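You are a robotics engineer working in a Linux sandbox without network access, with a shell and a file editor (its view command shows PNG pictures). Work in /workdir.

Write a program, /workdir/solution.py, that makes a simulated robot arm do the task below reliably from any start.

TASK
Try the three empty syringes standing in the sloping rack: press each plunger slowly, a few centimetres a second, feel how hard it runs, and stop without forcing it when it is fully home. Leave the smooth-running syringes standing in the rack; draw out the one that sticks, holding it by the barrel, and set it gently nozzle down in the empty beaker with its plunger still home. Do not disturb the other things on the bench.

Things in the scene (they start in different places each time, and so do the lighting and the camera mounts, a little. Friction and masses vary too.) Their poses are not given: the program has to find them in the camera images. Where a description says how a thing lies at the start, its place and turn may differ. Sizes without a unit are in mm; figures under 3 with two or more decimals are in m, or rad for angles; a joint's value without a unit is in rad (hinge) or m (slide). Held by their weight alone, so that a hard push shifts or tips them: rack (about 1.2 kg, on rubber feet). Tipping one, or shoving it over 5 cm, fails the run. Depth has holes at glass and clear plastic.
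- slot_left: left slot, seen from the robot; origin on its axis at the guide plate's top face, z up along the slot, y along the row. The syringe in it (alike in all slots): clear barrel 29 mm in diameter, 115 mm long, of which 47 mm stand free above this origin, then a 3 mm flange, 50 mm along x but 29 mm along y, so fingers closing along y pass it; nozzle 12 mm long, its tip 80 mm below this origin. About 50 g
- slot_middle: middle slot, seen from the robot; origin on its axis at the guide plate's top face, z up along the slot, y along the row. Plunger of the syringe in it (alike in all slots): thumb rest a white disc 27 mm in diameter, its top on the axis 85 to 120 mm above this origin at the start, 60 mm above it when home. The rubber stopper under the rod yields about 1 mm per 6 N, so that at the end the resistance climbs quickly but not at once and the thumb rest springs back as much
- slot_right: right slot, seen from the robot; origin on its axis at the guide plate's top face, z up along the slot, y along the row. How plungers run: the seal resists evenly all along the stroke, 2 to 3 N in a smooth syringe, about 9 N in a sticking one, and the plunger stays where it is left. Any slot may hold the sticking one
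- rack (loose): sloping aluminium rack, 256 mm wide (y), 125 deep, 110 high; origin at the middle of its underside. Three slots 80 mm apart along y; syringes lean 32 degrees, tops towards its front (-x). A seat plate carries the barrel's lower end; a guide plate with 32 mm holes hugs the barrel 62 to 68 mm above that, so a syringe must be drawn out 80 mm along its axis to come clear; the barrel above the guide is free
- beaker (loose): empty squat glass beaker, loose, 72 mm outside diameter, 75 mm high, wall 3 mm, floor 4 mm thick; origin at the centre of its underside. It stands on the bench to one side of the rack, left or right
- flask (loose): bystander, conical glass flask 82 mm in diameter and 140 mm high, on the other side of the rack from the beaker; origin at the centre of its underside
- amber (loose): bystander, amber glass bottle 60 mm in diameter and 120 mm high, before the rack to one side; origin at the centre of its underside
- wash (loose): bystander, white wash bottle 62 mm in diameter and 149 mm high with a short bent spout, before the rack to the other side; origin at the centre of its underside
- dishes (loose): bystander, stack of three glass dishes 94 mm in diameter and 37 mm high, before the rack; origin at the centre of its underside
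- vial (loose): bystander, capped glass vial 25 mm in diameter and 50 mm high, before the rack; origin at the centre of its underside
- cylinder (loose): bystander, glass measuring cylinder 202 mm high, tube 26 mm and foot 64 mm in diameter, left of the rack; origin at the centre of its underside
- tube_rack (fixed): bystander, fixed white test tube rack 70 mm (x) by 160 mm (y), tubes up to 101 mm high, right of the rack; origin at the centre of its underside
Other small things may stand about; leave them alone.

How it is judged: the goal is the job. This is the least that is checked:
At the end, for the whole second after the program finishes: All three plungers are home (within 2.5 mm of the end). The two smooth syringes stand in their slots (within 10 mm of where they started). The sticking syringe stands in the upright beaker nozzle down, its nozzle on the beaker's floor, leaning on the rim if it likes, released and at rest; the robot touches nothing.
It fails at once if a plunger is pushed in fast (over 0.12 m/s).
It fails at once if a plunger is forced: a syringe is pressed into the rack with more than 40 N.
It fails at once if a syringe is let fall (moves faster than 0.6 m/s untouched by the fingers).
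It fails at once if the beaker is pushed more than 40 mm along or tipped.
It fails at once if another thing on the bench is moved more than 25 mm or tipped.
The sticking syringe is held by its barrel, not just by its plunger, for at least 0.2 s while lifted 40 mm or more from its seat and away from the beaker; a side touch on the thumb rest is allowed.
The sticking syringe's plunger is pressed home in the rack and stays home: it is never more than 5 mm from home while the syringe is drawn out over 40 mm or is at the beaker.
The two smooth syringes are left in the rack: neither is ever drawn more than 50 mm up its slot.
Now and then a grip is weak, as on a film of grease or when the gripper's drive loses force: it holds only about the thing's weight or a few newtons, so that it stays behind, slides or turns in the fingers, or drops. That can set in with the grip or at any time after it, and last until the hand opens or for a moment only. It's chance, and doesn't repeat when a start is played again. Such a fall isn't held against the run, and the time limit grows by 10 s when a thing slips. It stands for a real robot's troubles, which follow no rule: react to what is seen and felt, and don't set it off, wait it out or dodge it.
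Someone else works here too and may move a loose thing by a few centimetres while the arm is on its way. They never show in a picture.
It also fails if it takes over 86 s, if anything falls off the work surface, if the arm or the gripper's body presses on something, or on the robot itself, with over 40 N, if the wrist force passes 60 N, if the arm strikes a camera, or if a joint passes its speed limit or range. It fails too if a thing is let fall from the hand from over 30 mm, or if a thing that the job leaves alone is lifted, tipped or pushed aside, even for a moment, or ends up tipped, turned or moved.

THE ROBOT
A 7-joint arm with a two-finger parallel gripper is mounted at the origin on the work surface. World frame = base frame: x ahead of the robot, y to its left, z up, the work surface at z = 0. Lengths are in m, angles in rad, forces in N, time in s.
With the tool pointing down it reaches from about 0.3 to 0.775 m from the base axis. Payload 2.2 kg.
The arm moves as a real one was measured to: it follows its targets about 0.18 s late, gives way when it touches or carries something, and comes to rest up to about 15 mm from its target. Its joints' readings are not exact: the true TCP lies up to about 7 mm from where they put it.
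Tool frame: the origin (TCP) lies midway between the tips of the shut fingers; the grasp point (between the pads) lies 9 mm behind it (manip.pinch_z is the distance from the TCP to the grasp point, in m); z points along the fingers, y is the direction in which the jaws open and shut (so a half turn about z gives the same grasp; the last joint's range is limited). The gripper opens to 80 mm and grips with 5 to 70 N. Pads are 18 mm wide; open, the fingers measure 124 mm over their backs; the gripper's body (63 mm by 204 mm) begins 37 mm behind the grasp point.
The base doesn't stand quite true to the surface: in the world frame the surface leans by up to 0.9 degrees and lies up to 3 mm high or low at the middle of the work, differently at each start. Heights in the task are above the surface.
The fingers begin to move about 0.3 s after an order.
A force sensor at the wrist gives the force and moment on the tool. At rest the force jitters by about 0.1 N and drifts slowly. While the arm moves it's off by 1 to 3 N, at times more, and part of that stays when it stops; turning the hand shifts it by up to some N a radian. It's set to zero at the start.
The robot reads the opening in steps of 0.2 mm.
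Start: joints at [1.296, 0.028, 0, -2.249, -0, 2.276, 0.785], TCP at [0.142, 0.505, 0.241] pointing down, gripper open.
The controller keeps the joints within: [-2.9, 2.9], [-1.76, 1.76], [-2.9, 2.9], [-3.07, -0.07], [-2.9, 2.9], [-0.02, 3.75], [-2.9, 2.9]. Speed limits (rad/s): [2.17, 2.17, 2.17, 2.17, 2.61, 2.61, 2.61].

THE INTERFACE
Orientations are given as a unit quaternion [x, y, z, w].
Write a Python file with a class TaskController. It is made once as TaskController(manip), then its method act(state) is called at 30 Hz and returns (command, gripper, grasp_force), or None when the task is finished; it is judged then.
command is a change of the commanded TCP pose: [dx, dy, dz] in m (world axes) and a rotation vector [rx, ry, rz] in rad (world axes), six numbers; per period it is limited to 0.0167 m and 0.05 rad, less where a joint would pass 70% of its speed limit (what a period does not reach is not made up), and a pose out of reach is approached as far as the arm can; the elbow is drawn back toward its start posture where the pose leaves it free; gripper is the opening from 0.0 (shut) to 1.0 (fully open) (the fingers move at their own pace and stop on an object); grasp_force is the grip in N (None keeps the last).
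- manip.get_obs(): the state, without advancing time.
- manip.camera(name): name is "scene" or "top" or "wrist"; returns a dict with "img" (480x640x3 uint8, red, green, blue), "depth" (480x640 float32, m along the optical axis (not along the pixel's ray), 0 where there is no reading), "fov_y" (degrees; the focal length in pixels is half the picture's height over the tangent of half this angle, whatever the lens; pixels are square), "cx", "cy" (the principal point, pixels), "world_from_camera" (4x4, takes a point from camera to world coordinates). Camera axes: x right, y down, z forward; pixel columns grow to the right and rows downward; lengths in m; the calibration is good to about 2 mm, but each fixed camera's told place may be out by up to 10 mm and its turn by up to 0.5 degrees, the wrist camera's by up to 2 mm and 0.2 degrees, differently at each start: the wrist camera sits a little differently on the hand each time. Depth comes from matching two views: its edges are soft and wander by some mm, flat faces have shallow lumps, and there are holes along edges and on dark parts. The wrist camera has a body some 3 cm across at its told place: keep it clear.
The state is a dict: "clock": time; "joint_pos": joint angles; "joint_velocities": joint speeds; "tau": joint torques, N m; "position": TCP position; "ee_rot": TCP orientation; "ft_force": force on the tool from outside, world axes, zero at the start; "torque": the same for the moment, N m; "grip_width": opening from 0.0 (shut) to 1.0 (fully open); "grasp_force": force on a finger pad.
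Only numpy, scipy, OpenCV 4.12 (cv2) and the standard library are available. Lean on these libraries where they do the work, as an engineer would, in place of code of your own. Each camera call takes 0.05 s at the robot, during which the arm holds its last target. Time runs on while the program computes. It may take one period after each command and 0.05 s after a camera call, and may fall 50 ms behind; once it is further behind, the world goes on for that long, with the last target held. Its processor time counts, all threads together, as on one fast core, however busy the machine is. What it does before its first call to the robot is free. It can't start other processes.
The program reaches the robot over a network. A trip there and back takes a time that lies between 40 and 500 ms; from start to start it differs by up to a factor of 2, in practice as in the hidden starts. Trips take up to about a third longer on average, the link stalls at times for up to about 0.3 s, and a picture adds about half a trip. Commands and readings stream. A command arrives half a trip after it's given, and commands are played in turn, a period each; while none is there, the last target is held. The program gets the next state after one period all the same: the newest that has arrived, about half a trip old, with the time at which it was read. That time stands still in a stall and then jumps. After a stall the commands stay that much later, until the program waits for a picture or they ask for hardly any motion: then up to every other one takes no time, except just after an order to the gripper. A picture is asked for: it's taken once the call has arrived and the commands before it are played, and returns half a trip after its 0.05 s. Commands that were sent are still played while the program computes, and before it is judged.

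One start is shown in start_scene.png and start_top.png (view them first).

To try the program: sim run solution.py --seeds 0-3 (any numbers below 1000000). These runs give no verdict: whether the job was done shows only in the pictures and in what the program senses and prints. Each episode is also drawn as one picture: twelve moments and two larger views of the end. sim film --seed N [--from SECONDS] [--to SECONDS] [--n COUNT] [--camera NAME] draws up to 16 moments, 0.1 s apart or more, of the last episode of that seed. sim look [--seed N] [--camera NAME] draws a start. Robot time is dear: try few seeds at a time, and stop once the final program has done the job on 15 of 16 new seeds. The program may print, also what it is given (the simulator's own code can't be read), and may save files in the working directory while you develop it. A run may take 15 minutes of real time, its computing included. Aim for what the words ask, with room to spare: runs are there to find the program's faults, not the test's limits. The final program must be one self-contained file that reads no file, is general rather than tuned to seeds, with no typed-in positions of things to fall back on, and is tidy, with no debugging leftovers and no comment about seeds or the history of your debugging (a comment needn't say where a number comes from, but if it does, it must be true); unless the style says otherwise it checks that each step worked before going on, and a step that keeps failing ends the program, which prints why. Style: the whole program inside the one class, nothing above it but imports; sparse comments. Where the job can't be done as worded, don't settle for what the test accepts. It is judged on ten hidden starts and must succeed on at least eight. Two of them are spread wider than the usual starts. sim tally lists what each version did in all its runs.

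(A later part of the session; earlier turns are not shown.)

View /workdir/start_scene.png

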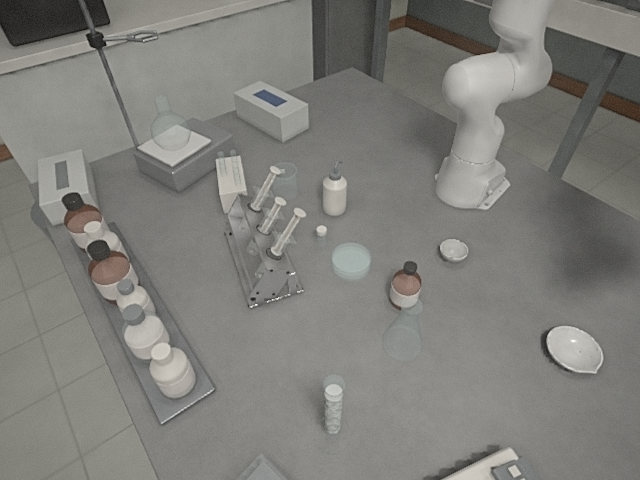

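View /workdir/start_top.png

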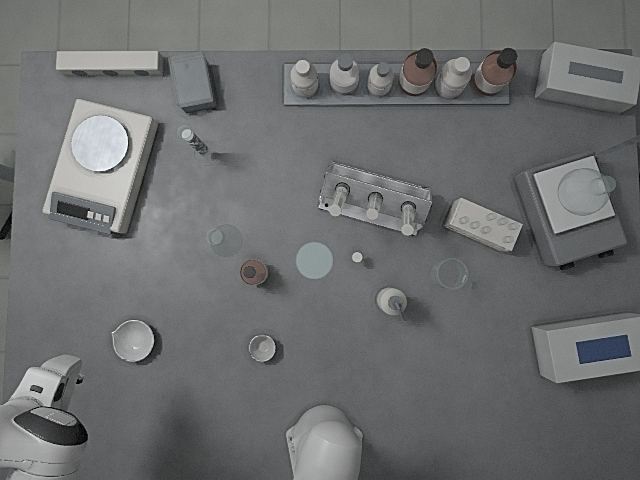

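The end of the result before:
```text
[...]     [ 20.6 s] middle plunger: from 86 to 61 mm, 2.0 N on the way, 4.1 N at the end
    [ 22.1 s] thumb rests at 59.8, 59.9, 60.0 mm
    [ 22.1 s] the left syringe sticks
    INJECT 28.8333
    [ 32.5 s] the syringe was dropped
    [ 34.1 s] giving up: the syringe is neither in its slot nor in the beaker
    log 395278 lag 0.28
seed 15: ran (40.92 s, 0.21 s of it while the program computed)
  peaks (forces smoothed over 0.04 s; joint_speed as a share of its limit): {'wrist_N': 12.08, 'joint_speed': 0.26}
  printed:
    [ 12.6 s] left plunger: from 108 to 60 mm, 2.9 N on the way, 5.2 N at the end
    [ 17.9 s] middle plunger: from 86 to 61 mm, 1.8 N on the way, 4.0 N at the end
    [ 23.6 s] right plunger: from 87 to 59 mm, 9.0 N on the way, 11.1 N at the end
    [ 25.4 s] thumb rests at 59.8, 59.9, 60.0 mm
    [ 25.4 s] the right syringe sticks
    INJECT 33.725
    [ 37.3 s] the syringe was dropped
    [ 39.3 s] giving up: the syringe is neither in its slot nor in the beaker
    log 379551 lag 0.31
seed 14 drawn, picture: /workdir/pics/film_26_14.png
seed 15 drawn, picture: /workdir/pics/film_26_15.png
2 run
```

```bash
cd /workdir; python3 show.py 379551 28 52; mv a.png b.png; mv c.png d.png; python3 show.py 395278 24 52; sim film --seed 14 --from 28 --to 31 --n 12
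```

View /workdir/c.png

View /workdir/d.png

View /workdir/pics/film_24_13.png

View /workdir/pics/film_26_14.png

```text
picture: /workdir/pics/part_0_14.png
```

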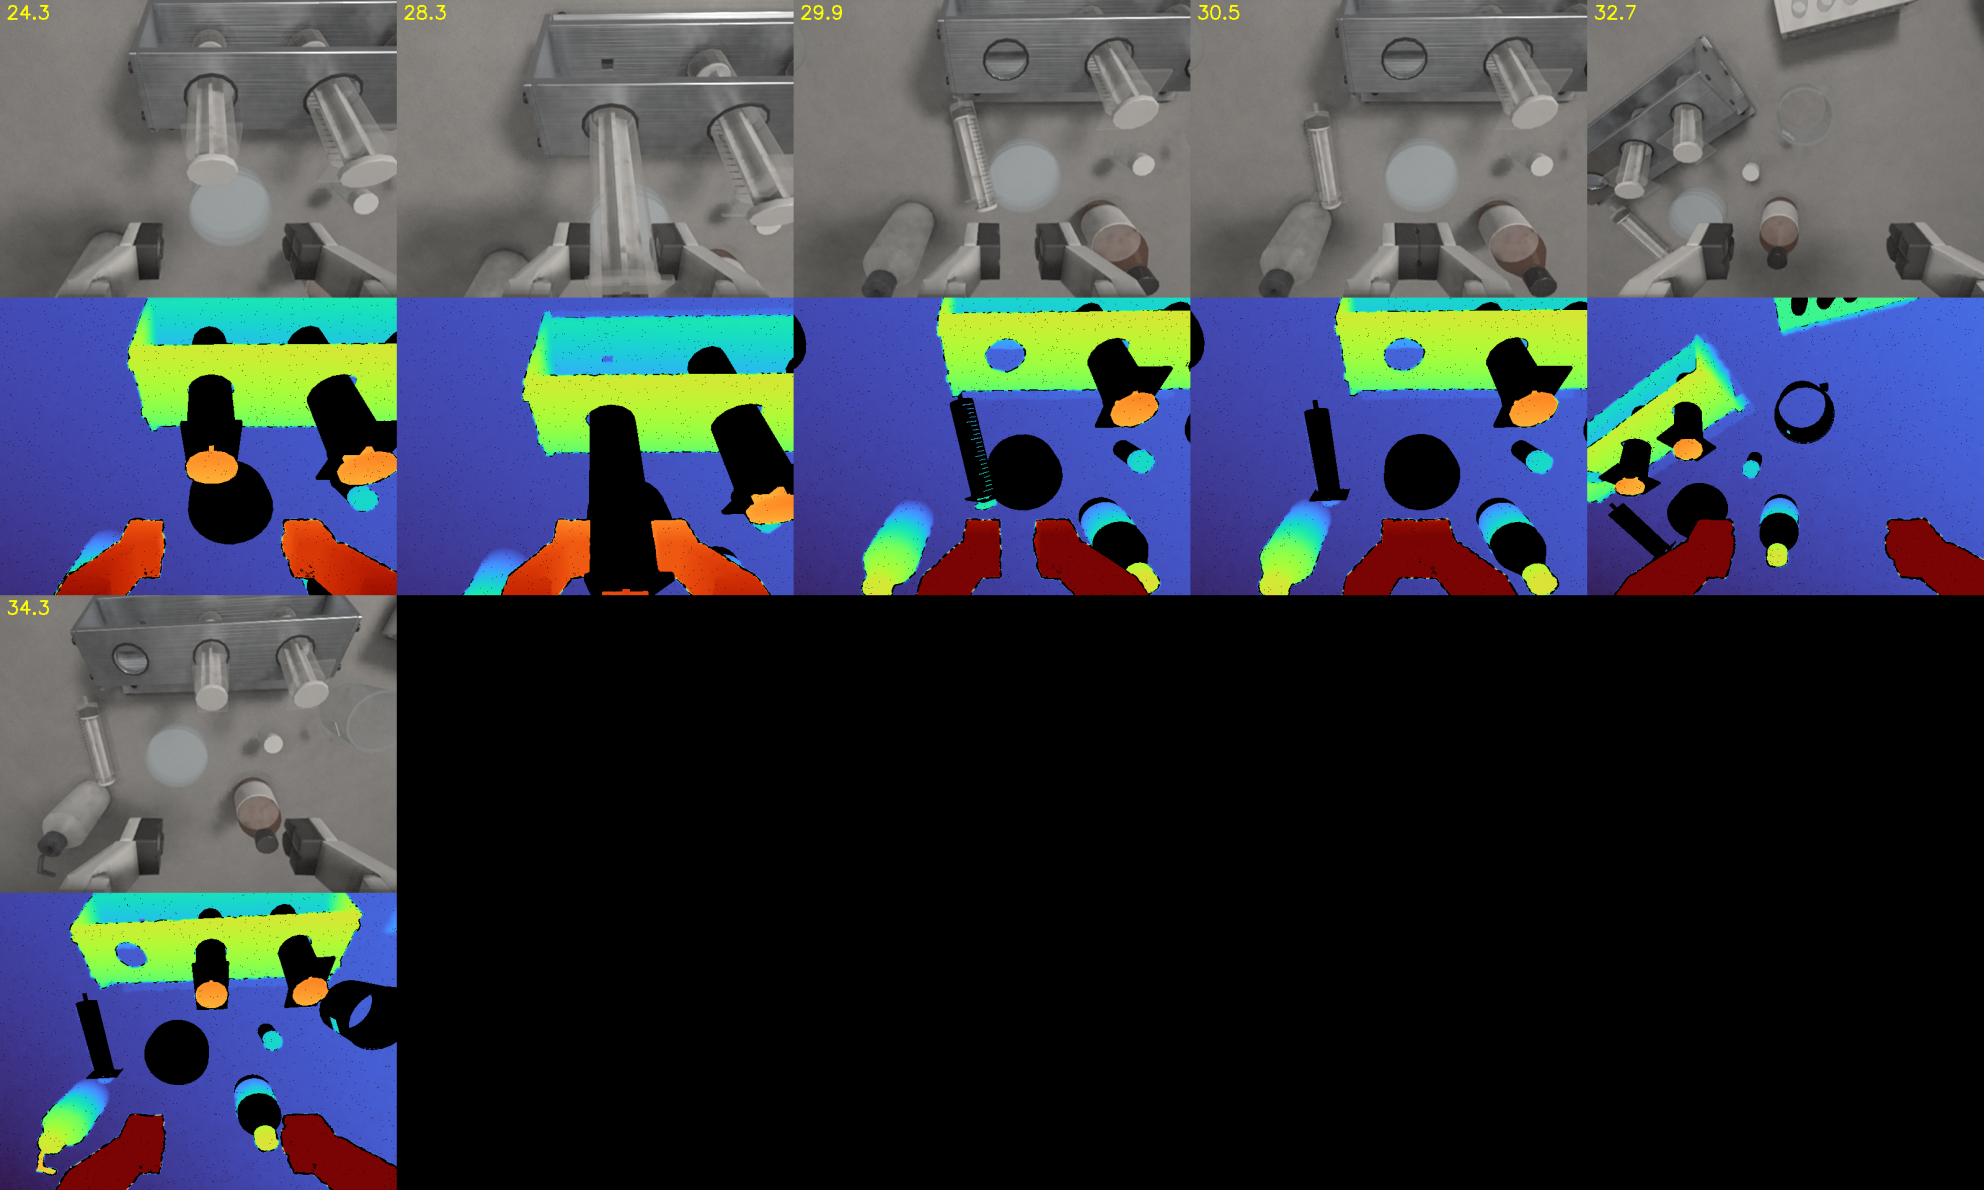

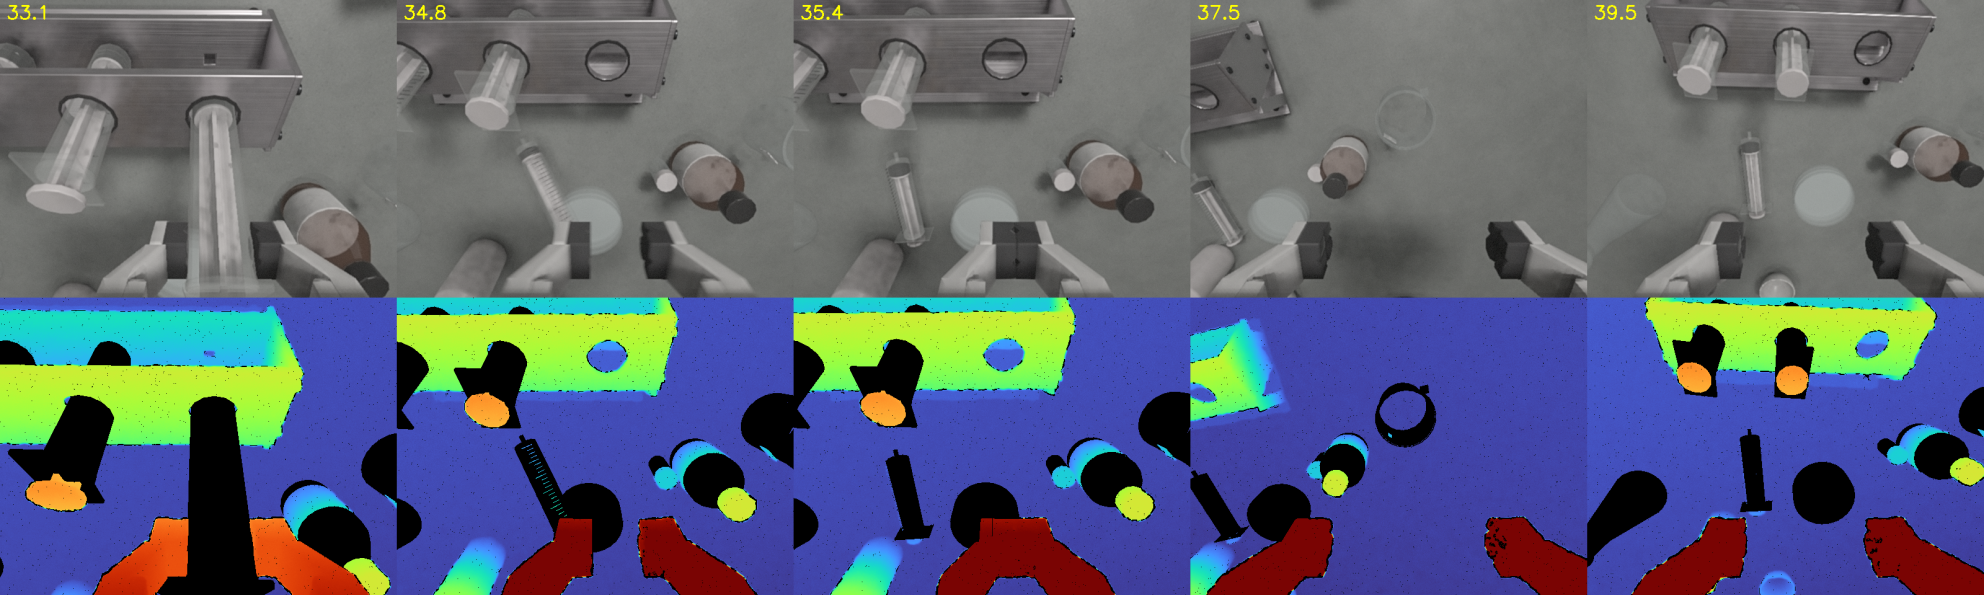

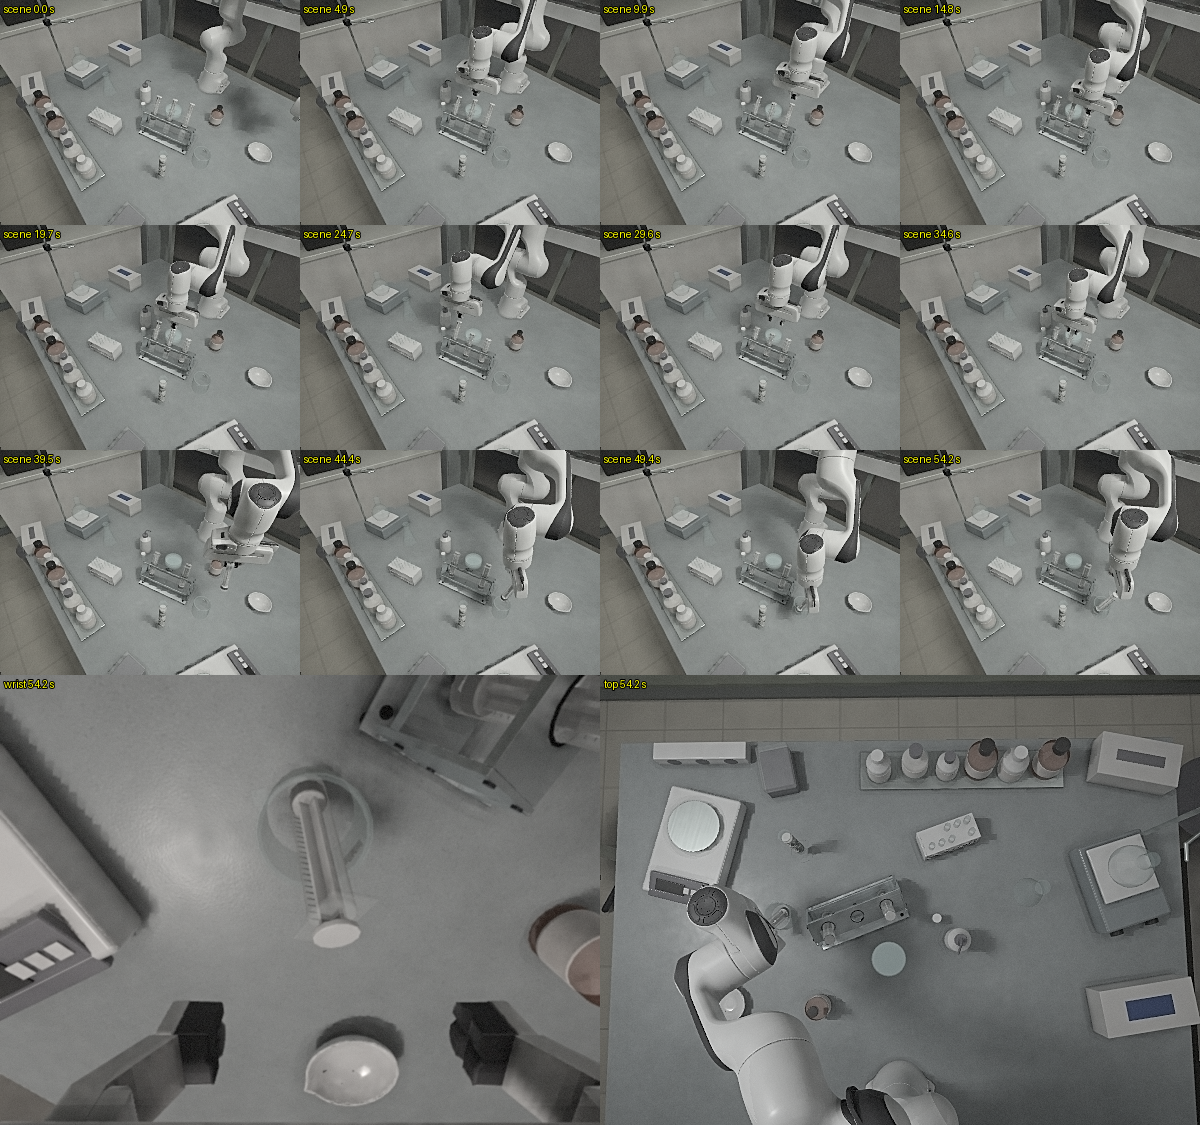

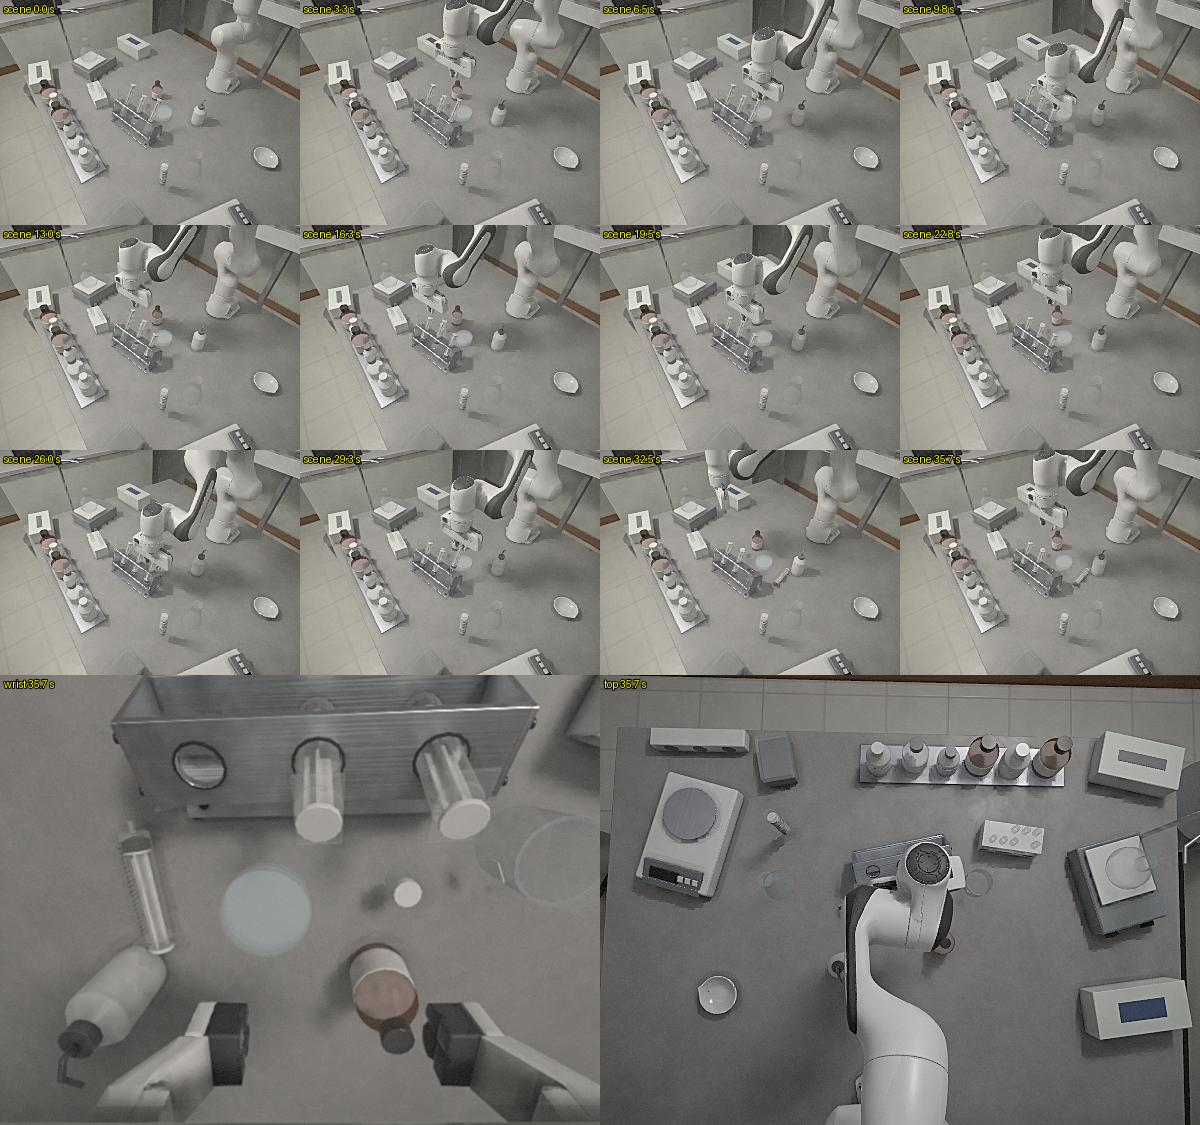

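```bash
cd /workdir; python3 - <<'E'
import re
s=open('solution.py').read()
def rep(a,b):
    global s
    assert s.count(a)==1,a
    s=s.replace(a,b)
a=s.index("    def touch_down");b=s.index("    def draw")
s=s[:a]+'''    def touch_down(self, lowest, free):
        """Creep down until something resists, but no lower than this."""
        while self.force()[2] - free[2] < 2.2 and not self.lost():
            if self.pos[2] < lowest or self.ref_p[2] < lowest - 0.02:
                return
            yield from self.step(self.ref_p - 0.01 * self.DT * self.UP, soft=self.UP)

'''+s[b:]
a=s.index("        yield from self.move(seat + 0.105");b=s.index("    def over_beaker")
s=s[:a]+'''        yield from self.move(seat + 0.105 * axis, speed=0.075, until=self.lost)
        self.held = self.in_hand(np.array([np.degrees(self.LEAN), 0, 0, 0]))
        return not self.lost()

'''+s[b:]
rep('''        rod = self.look().in_jaws @ self.rot.inv().apply(axis) - self.grasp @ self.rot.inv().apply(axis)
''','''        rod = (self.look().in_jaws - self.grasp) @ self.rot.inv().apply(axis)
''')
a=s.index("    def stand_in_beaker");b=s.index("    def lean_to_rim")
s=s[:a]+'''    def carry(self):
        """Take the syringe high above the beaker; returns the hand's attitude for setting it down."""
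        r = self.hand(np.arctan2(self.beaker[1], self.beaker[0]), self.LEAN - self.SET_LEAN)
        nozzle = self.ref_p + self.ref_r.apply(self.held.tip)
        lifted = self.ref_p + (self.CARRY_HEIGHT - nozzle[2]) * self.UP
        route = [lifted]
        for aside in (0.0, 0.04, -0.04):
            route.append(self.over_beaker(r, self.CARRY_HEIGHT) + r.apply([0, aside, 0]))
            yield from self.move(*route, r=r, speed=0.2, until=self.lost)
            route = []
            view = yield from self.sight_beaker()
            if self.lost():
                return None
            if view:
                seen = np.vstack([view.points[::3], self.tall_things])
                tilt = max(self.held.angle - self.SET_LEAN, 0.0)
                return self.hand(self.free_heading(seen[abs(seen[:, 2] - 0.145) < 0.075], tilt), tilt)
        raise self.Failed("the beaker cannot be found from above it")

    def set_down(self, r):
        """Lower the nozzle onto the beaker's floor and let go, unless the syringe is dropped first."""
        for _ in range(6):
            yield from self.move(self.over_beaker(r, 0.095), r=r, speed=0.15, until=self.lost)
            yield from self.settle(0.003, 0.8)
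            view = yield from self.sight_beaker()
            if self.lost():
                return
            if view is None or np.linalg.norm((self.over_beaker(r, 0) - view.p)[:2]) > 0.005:
                continue
            free = self.force(8)
            clear = yield from self.move(self.over_beaker(r, 0.088), self.over_beaker(r, 0.012), speed=0.06,
                                         until=lambda: self.force()[2] - free[2] > 4 or self.lost())
            yield from self.wait(self.lag, soft=self.UP)
            if clear and self.force(6)[2] - free[2] < 2.5:
                free = self.force(6)
            yield from self.touch_down(self.over_beaker(r, self.FLOOR - 0.008)[2], free)
            if self.pos[2] > self.over_beaker(r, self.FLOOR + 0.007)[2]:
                self.held = self.find_held(self.look(), self.held)
            if self.lost():
                return
            if self.pos[2] < self.over_beaker(r, self.FLOOR + 0.007)[2]:
                yield from self.lean_to_rim()
                yield from self.release(0.9)
                return
            self.say("the syringe met something on its way into the beaker")
        raise self.Failed("the syringe will not go into the beaker")

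'''+s[b:]
a=s.index('''        yield from self.wait(self.lag)
        view = self.look()
        table = self.fit_table(view)
        beaker = self.find_beaker(view, table, self.beaker)
        self.beaker = self.beaker if''');b=s.index("    def run(")
s=s[:a]+'''        last = None
        for _ in range(8):
            yield from self.wait(0.5)
            view = self.look()
            table = self.fit_table(view)
            beaker = self.find_beaker(view, table, self.beaker)
            self.beaker = self.beaker if beaker is None else beaker
            top = view.points[abs(self.height(view.points, table) - 0.128) < 0.02]
            top = top[np.linalg.norm((top - self.beaker)[:, :2], axis=1) < 0.06]
            if len(top) < 40:
                return False
            if last is not None and np.linalg.norm(np.median(top, axis=0) - last) < 0.002:
                return True
            last = np.median(top, axis=0)
        raise self.Failed("the syringe does not come to rest in the beaker")

'''+s[b:]
rep("look for the thumb rest above the beaker's rim.","look for the thumb rest, at rest above the beaker's rim.")
rep('''                yield from self.stand_in_beaker()
''','''                r = yield from self.carry()
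                if r is not None:
                    yield from self.set_down(r)
''')
rep("self.over_beaker(r, 0.004)) @","self.over_beaker(r, self.FLOOR)) @")
rep("    SET_LEAN =","    CARRY_HEIGHT = 0.185      # nozzle above the bottles\n    FLOOR = 0.004\n    SET_LEAN =")
rep('''        if wall[j, i] < 0.75 or around[j, i] > 0.8:
''','''        if best < (0.33 if near is None else 0.48):
''')
s=re.sub(r' *self\.dbg2? = .*\n','',s); s=re.sub(r' *self\.say\(f"DBG.*\n','',s)
rep('''        turn = max(np.radians(np.arange(-90, 91, 15)), key=merit)
        return outward + turn''','''        return outward + max(np.radians(np.arange(-90, 91, 15)), key=merit)''')
rep('''    def in_flight(self):
        """Motion that is ordered but not yet seen in the readings."""
        then = self.state["clock"] - self.lag
        return self.ref_p - min(self.history, key=lambda h: abs(h[0] - then))[1]

''','')
open('solution.py','w').write(s)
E
cat > t8.py <<'E'
from viz import *
import glob
from types import SimpleNamespace as N
from solution import TaskController as T
np.set_printoptions(precision=1,suppress=True)
c=T(N(pinch_z=.0088))
for f in sorted(glob.glob('data/r_*')):
    log,pics=pickle.load(open(f,'rb'));o=[]
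    for sh,st,_ in pics:
        if sh['fov_y']>64 and .3<st['grip_width']<.4 and st['position'][2]>.25:
            o.append(c.find_held(c.unproject(sh,st),c.in_hand(np.array([32.,0,0,0]))).fit)
    print(f,o)
E
python3 t8.py; sim film --seed 7 --from 39.8 --to 41.3 --n 16 --camera wrist; cat solution.py
```

```text
data/r_358391.pkl [array([30.8,  0. , -0.1, -0.2])]
data/r_370780.pkl [array([29.8,  0.8, -0. ,  0.4])]
data/r_378612.pkl [array([29.7,  0. , -0.1,  1. ])]
data/r_379551.pkl []
data/r_380144.pkl [array([30.3,  0.9, -0. ,  1.4])]
data/r_382846.pkl [array([29.2,  0.2, -0. ,  0.9])]
data/r_383573.pkl [array([30.1, -0. ,  0.1,  0.6])]
data/r_384033.pkl [array([28.5,  0. ,  0. ,  0.3])]
data/r_386604.pkl [array([29.5, -0.1, -0. , -0.7])]
data/r_395278.pkl []
data/r_398741.pkl [array([30.6,  0.5, -2.6,  3.5])]
data/r_411608.pkl [array([30.8,  1.4, -0. ,  0.4])]
data/r_418402.pkl [array([21. , 14.8, -0. , -0.7])]
data/r_421849.pkl [array([29.3, -0. ,  0. , -0.3])]
data/r_423150.pkl [array([30.1,  0.1, -1.1,  1.7])]
picture: /workdir/pics/part_1_7.png
from collections import deque
from types import SimpleNamespace

import cv2
import numpy as np
from scipy.optimize import minimize
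from scipy.spatial.transform import Rotation as Rot


class TaskController:
    """Presses three plungers home by feel and stands the sticking syringe in the beaker."""

    class Failed(Exception):
        pass

    DT = 1 / 30
    UP = np.array([0.0, 0.0, 1.0])
    NAMES = ("right", "middle", "left")
    LEAN = np.radians(32)
    PITCH = 0.080
    PLATE_HEIGHT = 0.097      # slot origin above the bench
    HOME = 0.060              # thumb rest above the slot origin
    LENGTH = 0.140            # nozzle tip to thumb rest, plunger home
    NOZZLE = 0.012
    ROD = 0.010               # flange to thumb rest, plunger home
    BARREL = 0.029
    TIP_EDGE = 0.006          # TCP to the fingertips' edge, which meets the sloping thumb rest
    NEIGHBOUR_MAX = 0.095     # a taller neighbour would meet the gripper's body
    STICKING = 9.0
    HOVER = 0.022
    GRIP_BELOW = 0.026        # grasp point below the thumb rest
    GRIP_OPEN = 0.7
    GRIP_FORCE = 35.0
    CARRY_HEIGHT = 0.185      # nozzle above the bottles
    FLOOR = 0.004
    SET_LEAN = np.radians(20)

    def __init__(self, manip):
        self.manip = manip
        self.job = self.run()
        self.state = None
        self.stale = 0
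        self.opening = 1.0
        self.lag = 0.3
        self.picture_times = []
        self.history = deque(maxlen=45)
        self.forces = deque(maxlen=30)
        self.felt = [[], [], []]
        self.grasp = np.array([0, 0, -manip.pinch_z])

    def act(self, state):
        if self.state is None:
            self.ref_p, self.ref_r = np.array(state["position"]), Rot.from_quat(state["ee_rot"])
        fresh = self.state is None or state["clock"] > self.state["clock"]
        self.stale = 0 if fresh else self.stale + 1
        self.state = state
        self.pos, self.rot = np.array(state["position"]), Rot.from_quat(state["ee_rot"])
        self.width = 0.08 * state["grip_width"]
        if fresh:
            self.forces.append(np.array(state["ft_force"]))
        try:
            return next(self.job), self.opening, self.GRIP_FORCE
        except StopIteration:
            return None
        except self.Failed as why:
            self.say(f"giving up: {why}")
            return None

    def say(self, text):
        print(f"[{self.state['clock']:5.1f} s] {text}")

    def force(self, samples=3):
        return np.median(list(self.forces)[-samples:], axis=0)

    # Motion

    def step(self, p=None, r=None, soft=None):
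        """One period towards a reference pose, trimming the arm's error except along `soft`."""
        while self.stale > 1:
            yield np.zeros(6)
        p = self.ref_p if p is None else p
        r = self.ref_r if r is None else r
        command = np.r_[p - self.ref_p, (r * self.ref_r.inv()).as_rotvec()]
        self.ref_p, self.ref_r = p, r
        now = self.state["clock"]
        self.history.append((now, p, r))
        due = [h for h in self.history if abs(now - h[0] - self.lag) < 0.1]
        if due and not self.stale:
            _, due_p, due_r = min(due, key=lambda h: np.linalg.norm(h[1] - self.pos))
            error, turn = due_p - self.pos, (due_r * self.rot.inv()).as_rotvec()
            if soft is not None:
                error -= soft * (error @ soft)
            speed = np.linalg.norm(due[-1][1] - due[0][1]) / 0.2
            speed += (due[-1][2] * due[0][2].inv()).magnitude()
            gain = 0.6 / self.lag * self.DT / (1 + (speed / 0.08) ** 2)
            command += gain * np.r_[np.clip(error, -0.01, 0.01), np.clip(turn, -0.03, 0.03)]
        yield command

    def wait(self, seconds, soft=None):
        for _ in range(round(seconds / self.DT)):
            yield from self.step(soft=soft)

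    def move(self, *points, r=None, speed=0.25, until=None):
        """Glide through the points, rounding the corners; the hand turns on the last leg."""
        p0, r0 = self.ref_p, self.ref_r
        turn = np.zeros(3) if r is None else (r * r0.inv()).as_rotvec()
        legs = np.diff([p0, *points], axis=0)
        spans = 0.3 + np.linalg.norm(legs, axis=1) / speed
        spans[-1] = max(spans[-1], 0.3 + np.linalg.norm(turn) / 0.7)
        starts = np.r_[0, np.cumsum(0.7 * spans[:-1])]
        for t in np.arange(self.DT, max(starts + spans) + self.DT, self.DT):
            u = np.clip((t - starts) / spans, 0, 1)
            u = u * u * (3 - 2 * u)
            yield from self.step(p0 + u @ legs, Rot.from_rotvec(turn * u[-1]) * r0)
            if until and until():
                return False
        return True

    def settle(self, tolerance=0.002, patience=1.5):
        yield from self.wait(self.lag)
        for _ in range(round(patience / self.DT)):
            if np.linalg.norm(self.pos - self.ref_p) < tolerance:
                return
            yield from self.step()
        if np.linalg.norm(self.pos - self.ref_p) > 0.02:
            raise self.Failed("the arm does not reach its target")

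    def back_off(self, direction):
        """Take the load off after a push."""
        periods = max(3, round((self.pos - self.ref_p) @ direction / 0.003) + 2)
        for _ in range(periods):
            yield from self.step(self.ref_p + 0.003 * direction, soft=direction)

    @staticmethod
    def hand(yaw, tilt=0.0):
        return Rot.from_euler("ZYX", [yaw, tilt, np.pi])

    # Vision

    def look(self, name="wrist"):
        before = self.manip.get_obs()["clock"]
        shot = self.manip.camera(name)
        state = self.manip.get_obs()
        self.picture_times.append(state["clock"] - before)
        trip = (np.percentile(self.picture_times, 30) - 0.05) / 1.5
        self.lag = 0.2 + float(np.clip(trip, 0.04, 0.6))
        return self.unproject(shot, state)

    def unproject(self, shot, state):
        depth, pose = shot["depth"], np.asarray(shot["world_from_camera"])
        f = depth.shape[0] / 2 / np.tan(np.radians(shot["fov_y"]) / 2)
        v, u = np.mgrid[:depth.shape[0]:2, :depth.shape[1]:2]
        z = depth[::2, ::2]
        local = np.stack([(u - shot["cx"]) / f * z, (v - shot["cy"]) / f * z, z], -1)[z > 0]
        points = local @ pose[:3, :3].T + pose[:3, 3]
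        p, r = np.array(state["position"]), Rot.from_quat(state["ee_rot"])
        tool = (points - p) @ r.as_matrix()
        own = (tool[:, 2] < 0.004) & (abs(tool[:, 0]) < 0.02)
        own &= abs(tool[:, 1]) < 0.04 * state["grip_width"] + 0.035
        lens = np.array([[f, 0, shot["cx"]], [0, f, shot["cy"]], [0, 0, 1]])
        between = (abs(tool[:, 1]) < 0.009) & (np.linalg.norm(tool - self.grasp, axis=1) < 0.035)
        return SimpleNamespace(depth=depth, points=points[~own], in_jaws=tool[between], p=p, r=r,
                               eye=pose[:3, 3], matrix=lens @ np.linalg.inv(pose)[:3])

    @staticmethod
    def project(view, points):
        q = points @ view.matrix[:, :3].T + view.matrix[:, 3]
        return q[..., :2] / q[..., 2:]

    def fit_table(self, view):
        q = view.points[::5]
        q = q[(abs(q[:, 2]) < 0.04) & (q[:, 0] > 0.15) & (q[:, 0] < 0.8) & (abs(q[:, 1]) < 0.5)]
        if len(q) < 300:
            raise self.Failed("the bench is not in view")
        a = np.c_[q[:, :2], np.ones(len(q))]
        keep = abs(q[:, 2] - np.median(q[:, 2])) < 0.012
        for tolerance in (0.006, 0.004, 0.003):
            plane = np.linalg.lstsq(a[keep], q[keep, 2], rcond=None)[0]
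            keep = abs(a @ plane - q[:, 2]) < tolerance
        return plane

    @staticmethod
    def height(points, table):
        return points[..., 2] - points[..., :2] @ table[:2] - table[2]

    @staticmethod
    def densest(values, width):
        """Centre and count of the window of this width that holds most values."""
        values = np.sort(values)
        ends = np.searchsorted(values, values + width)
        i = np.argmax(ends - np.arange(len(values)))
        return (values[i] + values[ends[i] - 1]) / 2, ends[i] - i

    def find_plate(self, view, table):
        """The rack's frame (at the middle slot) from its sloping guide plate."""
        q = view.points
        q = q[(abs(self.height(q, table) - self.PLATE_HEIGHT) < 0.012)
              & (q[:, 0] > 0.25) & (q[:, 0] < 0.78) & (abs(q[:, 1]) < 0.38)]
        if len(q) < 150:
            return None
        q = q[::len(q) // 2500 + 1]
        level = Rot.from_rotvec([table[1], -table[0], 0])

        def axes(yaw):
            return (level * Rot.from_euler("ZY", [yaw, -self.LEAN])).as_matrix()

        yaw = max(np.radians(np.arange(-70, 71, 2)),
                  key=lambda a: self.densest(q @ axes(a)[:, 2], 0.005)[1])
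        for _ in range(3):
            local = q @ axes(yaw)
            z = self.densest(local[:, 2], 0.005)[0]
            flat = local[abs(local[:, 2] - z) < 0.003]
            y = self.densest(flat[:, 1], 0.25)[0]
            flat = flat[abs(flat[:, 1] - y) < 0.135]
            slope = np.polyfit(flat[:, 1], flat[:, 2], 1)[0]
            frame = axes(yaw)
            yaw += slope / np.sin(self.LEAN)
        ends = np.percentile(flat[:, 1], [1, 99])
        origin = frame @ [0, ends.mean(), np.median(flat[:, 2])]
        origin += frame[:, 0] * (self.PLATE_HEIGHT - self.height(origin, table)) / np.sin(self.LEAN)
        return SimpleNamespace(origin=origin, frame=frame, axis=frame[:, 2], yaw=yaw,
                               length=ends[1] - ends[0])

    def find_thumb_rest(self, view, rack, slot):
        """Centre of the top of the disc above the slot's origin, or None."""
        local = (view.points - slot) @ rack.frame
        local = local[(np.hypot(local[:, 0], local[:, 1]) < 0.028) & (abs(local[:, 2] - 0.095) < 0.045)]
        if len(local) < 60:
            return None
        z = self.densest(local[:, 2], 0.003)[0]
        top = local[abs(local[:, 2] - z) < 0.002]
        top = top[np.linalg.norm(top[:, :2] - np.median(top[:, :2], axis=0), axis=1) < 0.018]
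        if len(top) < 50:
            return None
        low, high = np.percentile(top[:, :2], [2, 98], axis=0)
        if np.any(abs(high - low - 0.0245) > 0.005):
            return None
        return slot + rack.frame @ np.r_[(low + high) / 2, np.median(top[:, 2])]

    def find_beaker(self, view, table, near=None):
        """The glass wall leaves a hole in the depth; the bench shows through the mouth."""
        holes = cv2.medianBlur((view.depth == 0).astype(np.uint8), 3).astype(np.float32)
        if near is None:
            cell, corner, size = 0.002, np.array([0.1, -0.55]), (350, 550)
        else:
            cell, corner, size = 0.001, near[:2] - 0.11, (220, 220)

        def layer(image, h):
            plane = np.array([[cell, 0, corner[0]], [0, cell, corner[1]],
                              [cell * table[0], cell * table[1], corner @ table[:2] + table[2] + h],
                              [0, 0, 1]])
            return cv2.warpPerspective(image, view.matrix @ plane, size,
                                       flags=cv2.INTER_LINEAR | cv2.WARP_INVERSE_MAP)

        def share(image, inner, outer):
            n = int(outer / cell) + 1
            radius = cell * np.hypot(*np.mgrid[-n:n + 1, -n:n + 1])
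            kernel = ((radius >= inner) & (radius <= outer)).astype(np.float32)
            return cv2.filter2D(image, -1, kernel / kernel.sum(), borderType=cv2.BORDER_CONSTANT)

        layers = [layer(holes, h) for h in (0.005, 0.038, 0.074)]
        wall = np.mean([share(a, 0.033, 0.036) for a in layers], axis=0)
        around = np.mean([share(a, 0.037, 0.041) for a in layers], axis=0)
        score = wall - 0.5 * around
        score[share(layers[1], 0, 0.026) > 0.85] = 0
        if near is None:
            score -= share(layers[1], 0, 0.010)
        _, best, _, (i, j) = cv2.minMaxLoc(score)
        if best < (0.33 if near is None else 0.48):
            return None
        xy = corner + cell * np.array([i, j])
        return np.r_[xy, xy @ table[:2] + table[2]]

    def in_hand(self, fit):
        """Nozzle tip and axis in the tool frame for (turn in degrees; slide, x and y in mm)."""
        angle, slide, x, y = np.moveaxis(np.asarray(fit) * [np.pi / 180, 1e-3, 1e-3, 1e-3], -1, 0)
        axis = np.stack([-np.sin(angle), 0 * angle, -np.cos(angle)], -1)
        tip = self.grasp + np.stack([x, y, 0 * x], -1) - axis * (self.LENGTH - self.GRIP_BELOW + slide)[..., None]
        return SimpleNamespace(fit=fit, angle=angle, slide=slide, tip=tip, axis=axis)

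    def find_held(self, view, last):
        """The syringe's pose in the hand, fitted to the barrel's hole in the depth picture."""
        holes = cv2.medianBlur((view.depth == 0).astype(np.uint8), 5)
        outside = (cv2.distanceTransform(1 - holes, cv2.DIST_L2, 5)
                   - cv2.distanceTransform(holes, cv2.DIST_L2, 5))
        outside = cv2.GaussianBlur(outside - 0.5 * np.sign(outside), (0, 0), 1.0)
        along = np.r_[np.tile(np.linspace(0, 0.08, 9), 2), np.zeros(7)][:, None] + self.NOZZLE
        around = np.radians(np.r_[[-84] * 9, [84] * 9, np.linspace(-60, 60, 7)])[:, None]
        to_world = view.r.as_matrix().T
        rod = view.in_jaws[::len(view.in_jaws) // 20 + 1]

        def cost(fits):
            held = self.in_hand(fits)
            level = held.axis @ rod.T - np.sum(held.tip * held.axis, 1)[:, None] - self.LENGTH
            astray = np.maximum(abs(level + self.ROD / 2) - self.ROD / 2, 0).sum(1) / max(len(rod), 1)
            tip, axis = (held.tip @ to_world + view.p)[:, None], (held.axis @ to_world)[:, None]
            side = np.cross(axis, view.eye - tip)
            side /= np.linalg.norm(side, axis=-1, keepdims=True)
            rim = np.cos(around) * np.cross(side, axis) + np.sin(around) * side
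            pixels = self.project(view, tip + along * axis + rim * self.BARREL / 2).astype(np.float32)
            # Other glass may hide the outline, but nothing else can show inside it.
            off = abs(np.clip(cv2.remap(outside, pixels, None, cv2.INTER_LINEAR, borderValue=4), -4, 12))
            return off.mean(1) + 500 * astray + abs(fits - last.fit) @ [0.02, 0.04, 0.1, 0.03]

        grid = np.mgrid[-24:71:2.0, -9:37:3.0, 0:1, 0:1].reshape(4, -1).T + last.fit * [0, 0, 1, 1]
        starts = [last.fit, *grid[np.argsort(cost(grid))[:3]]]
< truncated lines 323-377 >
...lots[k] + axis * ((rack.origin - self.slots[k]) @ rack.axis)
                self.rests[k] = rest
                return
            self.say("the rack is not where it was, looking again")
            yield from self.survey()
        raise self.Failed(f"cannot line up with the {self.NAMES[k]} syringe")

    def press(self, k, stop=None):
        """Press a plunger home, or only down to `stop`, and note the force it runs at."""
        yield from self.hover(k)
        uphill, axis, top = self.rack.frame[:, 0], self.rack.axis, self.out(k)
        edge = self.ref_r.apply([self.TIP_EDGE, 0, 0])
        line = self.rests[k] - top * axis - edge
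        free, running, speed, shift = deque([self.force(8)], maxlen=12), [], 0.0, 0.0
        while True:
            level = (self.pos - line) @ axis
            soon = level - speed * self.lag
            push = self.force() - np.median(free, axis=0)
            load = push @ axis
            if level > top + 0.005:
                free.append(self.forces[-1])
            elif self.HOME + 0.005 < level < top - 0.004:
                running.append(load)
            usual = np.median(running[-12:] or self.felt[k] or [self.STICKING])
            home = level < self.HOME + 0.005 and load > usual + 2
            overrun = soon < (stop or self.HOME - 0.015) or (self.ref_p - line) @ axis < 0.005
            if home or overrun or load > 18:
                break
            off_line = np.linalg.norm(self.pos - line - level * axis) > 0.004 and not running
            if soon < self.HOME + 0.005 or (off_line and level < top + 0.012):
                speed = max(0.010, speed - 0.006)
            else:
                speed = min(0.028, speed + 0.005)
            if load > 5:
                # Dragging the thumb rest downhill aims a hard push at the bench, so the rack stays put.
                shift = np.clip(shift + 0.005 * (push @ uphill - 0.2 * load) * self.DT, -0.007, 0)
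            aside = line + shift * uphill - self.ref_p
            aside -= axis * (aside @ axis)
            yield from self.step(self.ref_p - axis * speed * self.DT + 0.25 * aside, soft=axis)
        if running and np.median(running) > 0.7:
            self.felt[k] += running
        self.rests[k] = line + edge + axis * (self.HOME if home else np.clip(soon, self.HOME, top))
        if not stop:
            self.say(f"{self.NAMES[k]} plunger: from {top * 1e3:.0f} to {level * 1e3:.0f} mm, "
                     f"{usual:.1f} N on the way, {load:.1f} N at the end")
        yield from self.back_off(axis)
        if not (home or stop and overrun):
            self.say("the end of the stroke was not felt, looking again")
            yield from self.survey()

    def try_plungers(self):
        """Press all three home; returns the slot of the one that sticks."""
        pending = [0, 1, 2]
        for _ in range(3):
            for _ in range(6):
                if not pending:
                    break
                ready = [k for k in pending
                         if all(self.out(i) < self.NEIGHBOUR_MAX for i in (k - 1, k + 1) if 0 <= i < 3)]
                if not ready:
                    yield from self.press(1, stop=0.087)
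                    continue
                k = min(ready, key=lambda i: (i == 1 and len(pending) == 3,
                                              np.linalg.norm(self.rests[i] - self.ref_p)))
                yield from self.press(k)
                pending.remove(k)
            yield from self.survey()
            self.say("thumb rests at " + ", ".join(f"{self.out(k) * 1e3:.1f}" for k in range(3)) + " mm")
            pending = [k for k in range(3) if self.out(k) > self.HOME + 0.0013]
            if not pending:
                break
        else:
            raise self.Failed("a plunger will not go home")
        drag = [np.median(f) if f else 0.0 for f in self.felt]
        order = np.argsort(drag)
        if drag[order[2]] - drag[order[1]] < 2:
            raise self.Failed(f"no plunger runs clearly harder than the others: {np.round(drag, 1)} N")
        self.say(f"the {self.NAMES[order[2]]} syringe sticks")
        return int(order[2])

    def grip(self):
        self.opening = 0.0
        widths = deque(maxlen=5)
        for _ in range(75):
            yield from self.step()
            if not self.stale:
                widths.append(self.width)
            if self.width < 0.04 and len(widths) == 5 and np.ptp(widths) < 0.0007:
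                return

    def release(self, opening):
        self.opening = opening
        for _ in range(75):
            yield from self.step()
            if self.width > 0.08 * opening - 0.004:
                return
        raise self.Failed("the gripper does not open")

    def lost(self):
        return self.width < 0.015

    def insecure(self):
        return abs(self.width - self.BARREL) > 0.0018 or self.state["grasp_force"] < self.GRIP_FORCE / 2

    def touch_down(self, lowest, free):
        """Creep down until something resists, but no lower than this."""
        while self.force()[2] - free[2] < 2.2 and not self.lost():
            if self.pos[2] < lowest or self.ref_p[2] < lowest - 0.02:
                return
            yield from self.step(self.ref_p - 0.01 * self.DT * self.UP, soft=self.UP)

    def draw(self, k):
        """Grip the barrel and draw it from its slot; returns whether it is in the hand."""
        self.opening = self.GRIP_OPEN
        yield from self.hover(k)
        if self.out(k) > self.HOME + 0.002:
            self.opening = 0.0
            yield from self.press(k)
            return False
        axis = self.rack.axis
        seat = self.rests[k] - self.GRIP_BELOW * axis - self.ref_r.apply(self.grasp)
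        free = self.force(8)
        if not (yield from self.move(seat, speed=0.06, until=lambda: (self.force() - free) @ axis > 7)):
            self.say("the fingers met something on the way to the barrel")
            yield from self.back_off(axis)
            return False
        yield from self.settle(0.0015)
        yield from self.grip()
        firm = yield from self.move(seat + 0.045 * axis, speed=0.055, until=self.insecure)
        yield from self.wait(self.lag)
        rod = (self.look().in_jaws - self.grasp) @ self.rot.inv().apply(axis)
        slide = self.GRIP_BELOW - self.ROD - np.percentile(rod, 10) if len(rod) > 10 else 0.0
        if not firm or self.insecure() or slide > 0.005:
            self.say(f"the grip is not firm (slid {slide * 1e3:.0f} mm), putting the syringe back")
            if not self.lost():
                back = (self.ref_p - seat) @ axis - max(slide, 0)
                free = self.force(8)
                yield from self.move(self.ref_p - max(back, 0) * axis, speed=0.05,
                                     until=lambda: (self.force() - free) @ axis > 5)
                yield from self.wait(self.lag, soft=axis)
            yield from self.release(self.GRIP_OPEN)
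            return False
        yield from self.move(seat + 0.105 * axis, speed=0.075, until=self.lost)
        self.held = self.in_hand(np.array([np.degrees(self.LEAN), 0, 0, 0]))
        return not self.lost()

    def over_beaker(self, r, height):
        """TCP position that has the nozzle this high, with the leaning barrel centred in the beaker."""
        axis = r.apply(self.held.axis)
        ahead = r.apply([1, 0, 0]) * [1, 1, 0]
        offset = np.clip(-0.038 * (axis @ ahead) / axis[2], 0.008, 0.018)
        return self.beaker + offset * ahead / np.linalg.norm(ahead) + height * self.UP - r.apply(self.held.tip)

    def free_heading(self, obstacles, tilt):
        """The hand's heading at the beaker that keeps fingers, body and camera clear."""
        boxes = np.array([[[-0.045, -0.060, -1], [0.012, 0.060, 0.0]],
                          [[-0.032, -0.102, -1], [0.032, 0.102, -0.046]],
                          [[0.030, -0.045, -1], [0.100, 0.045, -0.065]]])
        reach = np.linalg.norm((obstacles - self.beaker)[:, :2], axis=1)
        obstacles = obstacles[(reach > 0.048) & (reach < 0.2)]
        outward = np.arctan2(self.beaker[1], self.beaker[0])

        def merit(turn):
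            r = self.hand(outward + turn, tilt)
            local = ((obstacles - self.over_beaker(r, self.FLOOR)) @ r.as_matrix())[:, None]
            gap = np.linalg.norm(local - np.clip(local, boxes[:, 0], boxes[:, 1]), axis=-1).min(1)
            gap = np.sort(np.r_[gap, [0.04] * 3])
            return gap[2] - 0.006 * abs(turn) - 1e-6 * np.sum(gap == 0)

        return outward + max(np.radians(np.arange(-90, 91, 15)), key=merit)

    def sight_beaker(self):
        """Measure the beaker and the syringe in the hand afresh."""
        yield from self.wait(self.lag)
        view = self.look()
        if self.lost():
            return None
        beaker = self.find_beaker(view, self.fit_table(view), self.beaker)
        self.held = self.find_held(view, self.held)
        if beaker is None:
            return None
        self.beaker = beaker
        return view

    def carry(self):
        """Take the syringe high above the beaker; returns the hand's attitude for setting it down."""
        r = self.hand(np.arctan2(self.beaker[1], self.beaker[0]), self.LEAN - self.SET_LEAN)
        nozzle = self.ref_p + self.ref_r.apply(self.held.tip)
        lifted = self.ref_p + (self.CARRY_HEIGHT - nozzle[2]) * self.UP
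        route = [lifted]
        for aside in (0.0, 0.04, -0.04):
            route.append(self.over_beaker(r, self.CARRY_HEIGHT) + r.apply([0, aside, 0]))
            yield from self.move(*route, r=r, speed=0.2, until=self.lost)
            route = []
            view = yield from self.sight_beaker()
            if self.lost():
                return None
            if view:
                seen = np.vstack([view.points[::3], self.tall_things])
                tilt = max(self.held.angle - self.SET_LEAN, 0.0)
                return self.hand(self.free_heading(seen[abs(seen[:, 2] - 0.145) < 0.075], tilt), tilt)
        raise self.Failed("the beaker cannot be found from above it")

    def set_down(self, r):
        """Lower the nozzle onto the beaker's floor and let go, unless the syringe is dropped first."""
        for _ in range(6):
            yield from self.move(self.over_beaker(r, 0.095), r=r, speed=0.15, until=self.lost)
            yield from self.settle(0.003, 0.8)
            view = yield from self.sight_beaker()
            if self.lost():
                return
            if view is None or np.linalg.norm((self.over_beaker(r, 0) - view.p)[:2]) > 0.005:
                continue
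            free = self.force(8)
            clear = yield from self.move(self.over_beaker(r, 0.088), self.over_beaker(r, 0.012), speed=0.06,
                                         until=lambda: self.force()[2] - free[2] > 4 or self.lost())
            yield from self.wait(self.lag, soft=self.UP)
            if clear and self.force(6)[2] - free[2] < 2.5:
                free = self.force(6)
            yield from self.touch_down(self.over_beaker(r, self.FLOOR - 0.008)[2], free)
            if self.pos[2] > self.over_beaker(r, self.FLOOR + 0.007)[2]:
                self.held = self.find_held(self.look(), self.held)
            if self.lost():
                return
            if self.pos[2] < self.over_beaker(r, self.FLOOR + 0.007)[2]:
                yield from self.lean_to_rim()
                yield from self.release(0.9)
                return
            self.say("the syringe met something on its way into the beaker")
        raise self.Failed("the syringe will not go into the beaker")

    def lean_to_rim(self):
        """A syringe that has turned upright in the fingers is tilted, so that it has not far to sink."""
        across = self.ref_r.apply([0, 1, 0])
        lean = np.arcsin(np.cross(self.UP, self.ref_r.apply(self.held.axis)) @ across)
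        short = self.SET_LEAN - np.radians(3) - lean
        if short > np.radians(4):
            r = Rot.from_rotvec(across * short) * self.ref_r
            nozzle = self.ref_p + self.ref_r.apply(self.held.tip)
            yield from self.move(nozzle - r.apply(self.held.tip), r=r, speed=0.03)
            yield from self.wait(self.lag, soft=self.UP)

    def stands_in_beaker(self):
        """Rise clear and look for the thumb rest, at rest above the beaker's rim."""
        self.opening = 0.9
        above = self.beaker + 0.21 * self.UP
        if np.linalg.norm((self.ref_p - self.beaker)[:2]) < 0.06:
            yield from self.move(np.r_[self.ref_p[:2], max(self.ref_p[2], above[2])], speed=0.12)
        else:
            yield from self.move(np.r_[self.ref_p[:2], 0.27], above + 0.06 * self.UP,
                                 r=self.hand(np.arctan2(above[1], above[0])))
        last = None
        for _ in range(8):
            yield from self.wait(0.5)
            view = self.look()
            table = self.fit_table(view)
            beaker = self.find_beaker(view, table, self.beaker)
            self.beaker = self.beaker if beaker is None else beaker
            top = view.points[abs(self.height(view.points, table) - 0.128) < 0.02]
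            top = top[np.linalg.norm((top - self.beaker)[:, :2], axis=1) < 0.06]
            if len(top) < 40:
                return False
            if last is not None and np.linalg.norm(np.median(top, axis=0) - last) < 0.002:
                return True
            last = np.median(top, axis=0)
        raise self.Failed("the syringe does not come to rest in the beaker")

    def run(self):
        view = self.look("top")
        table = self.fit_table(view)
        self.rack, self.beaker = self.find_plate(view, table), self.find_beaker(view, table)
        if self.rack is None or self.beaker is None:
            raise self.Failed("the rack or the beaker is not in the top picture")
        points = view.points - np.outer(view.points[:, 2] - self.height(view.points, table), self.UP)
        beside = np.any(abs((points - self.rack.origin) @ self.rack.frame[:, :2]) > [0.04, 0.11], axis=1)
        self.tall_things = points[beside & (points[:, 2] > 0.07)]
        self.opening = 0.0
        yield from self.survey()
        k = yield from self.try_plungers()
        for _ in range(5):
            drawn = yield from self.draw(k)
            if drawn:
                r = yield from self.carry()
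                if r is not None:
                    yield from self.set_down(r)
                if (yield from self.stands_in_beaker()):
                    self.say("the sticking syringe stands in the beaker")
                    return
            if drawn or self.lost():
                self.say("the syringe was dropped")
                self.opening = self.GRIP_OPEN
                yield from self.survey(missing=k)
                if self.rests[k] is None:
                    raise self.Failed("the syringe is neither in its slot nor in the beaker")
        raise self.Failed("the syringe cannot be drawn out")
```

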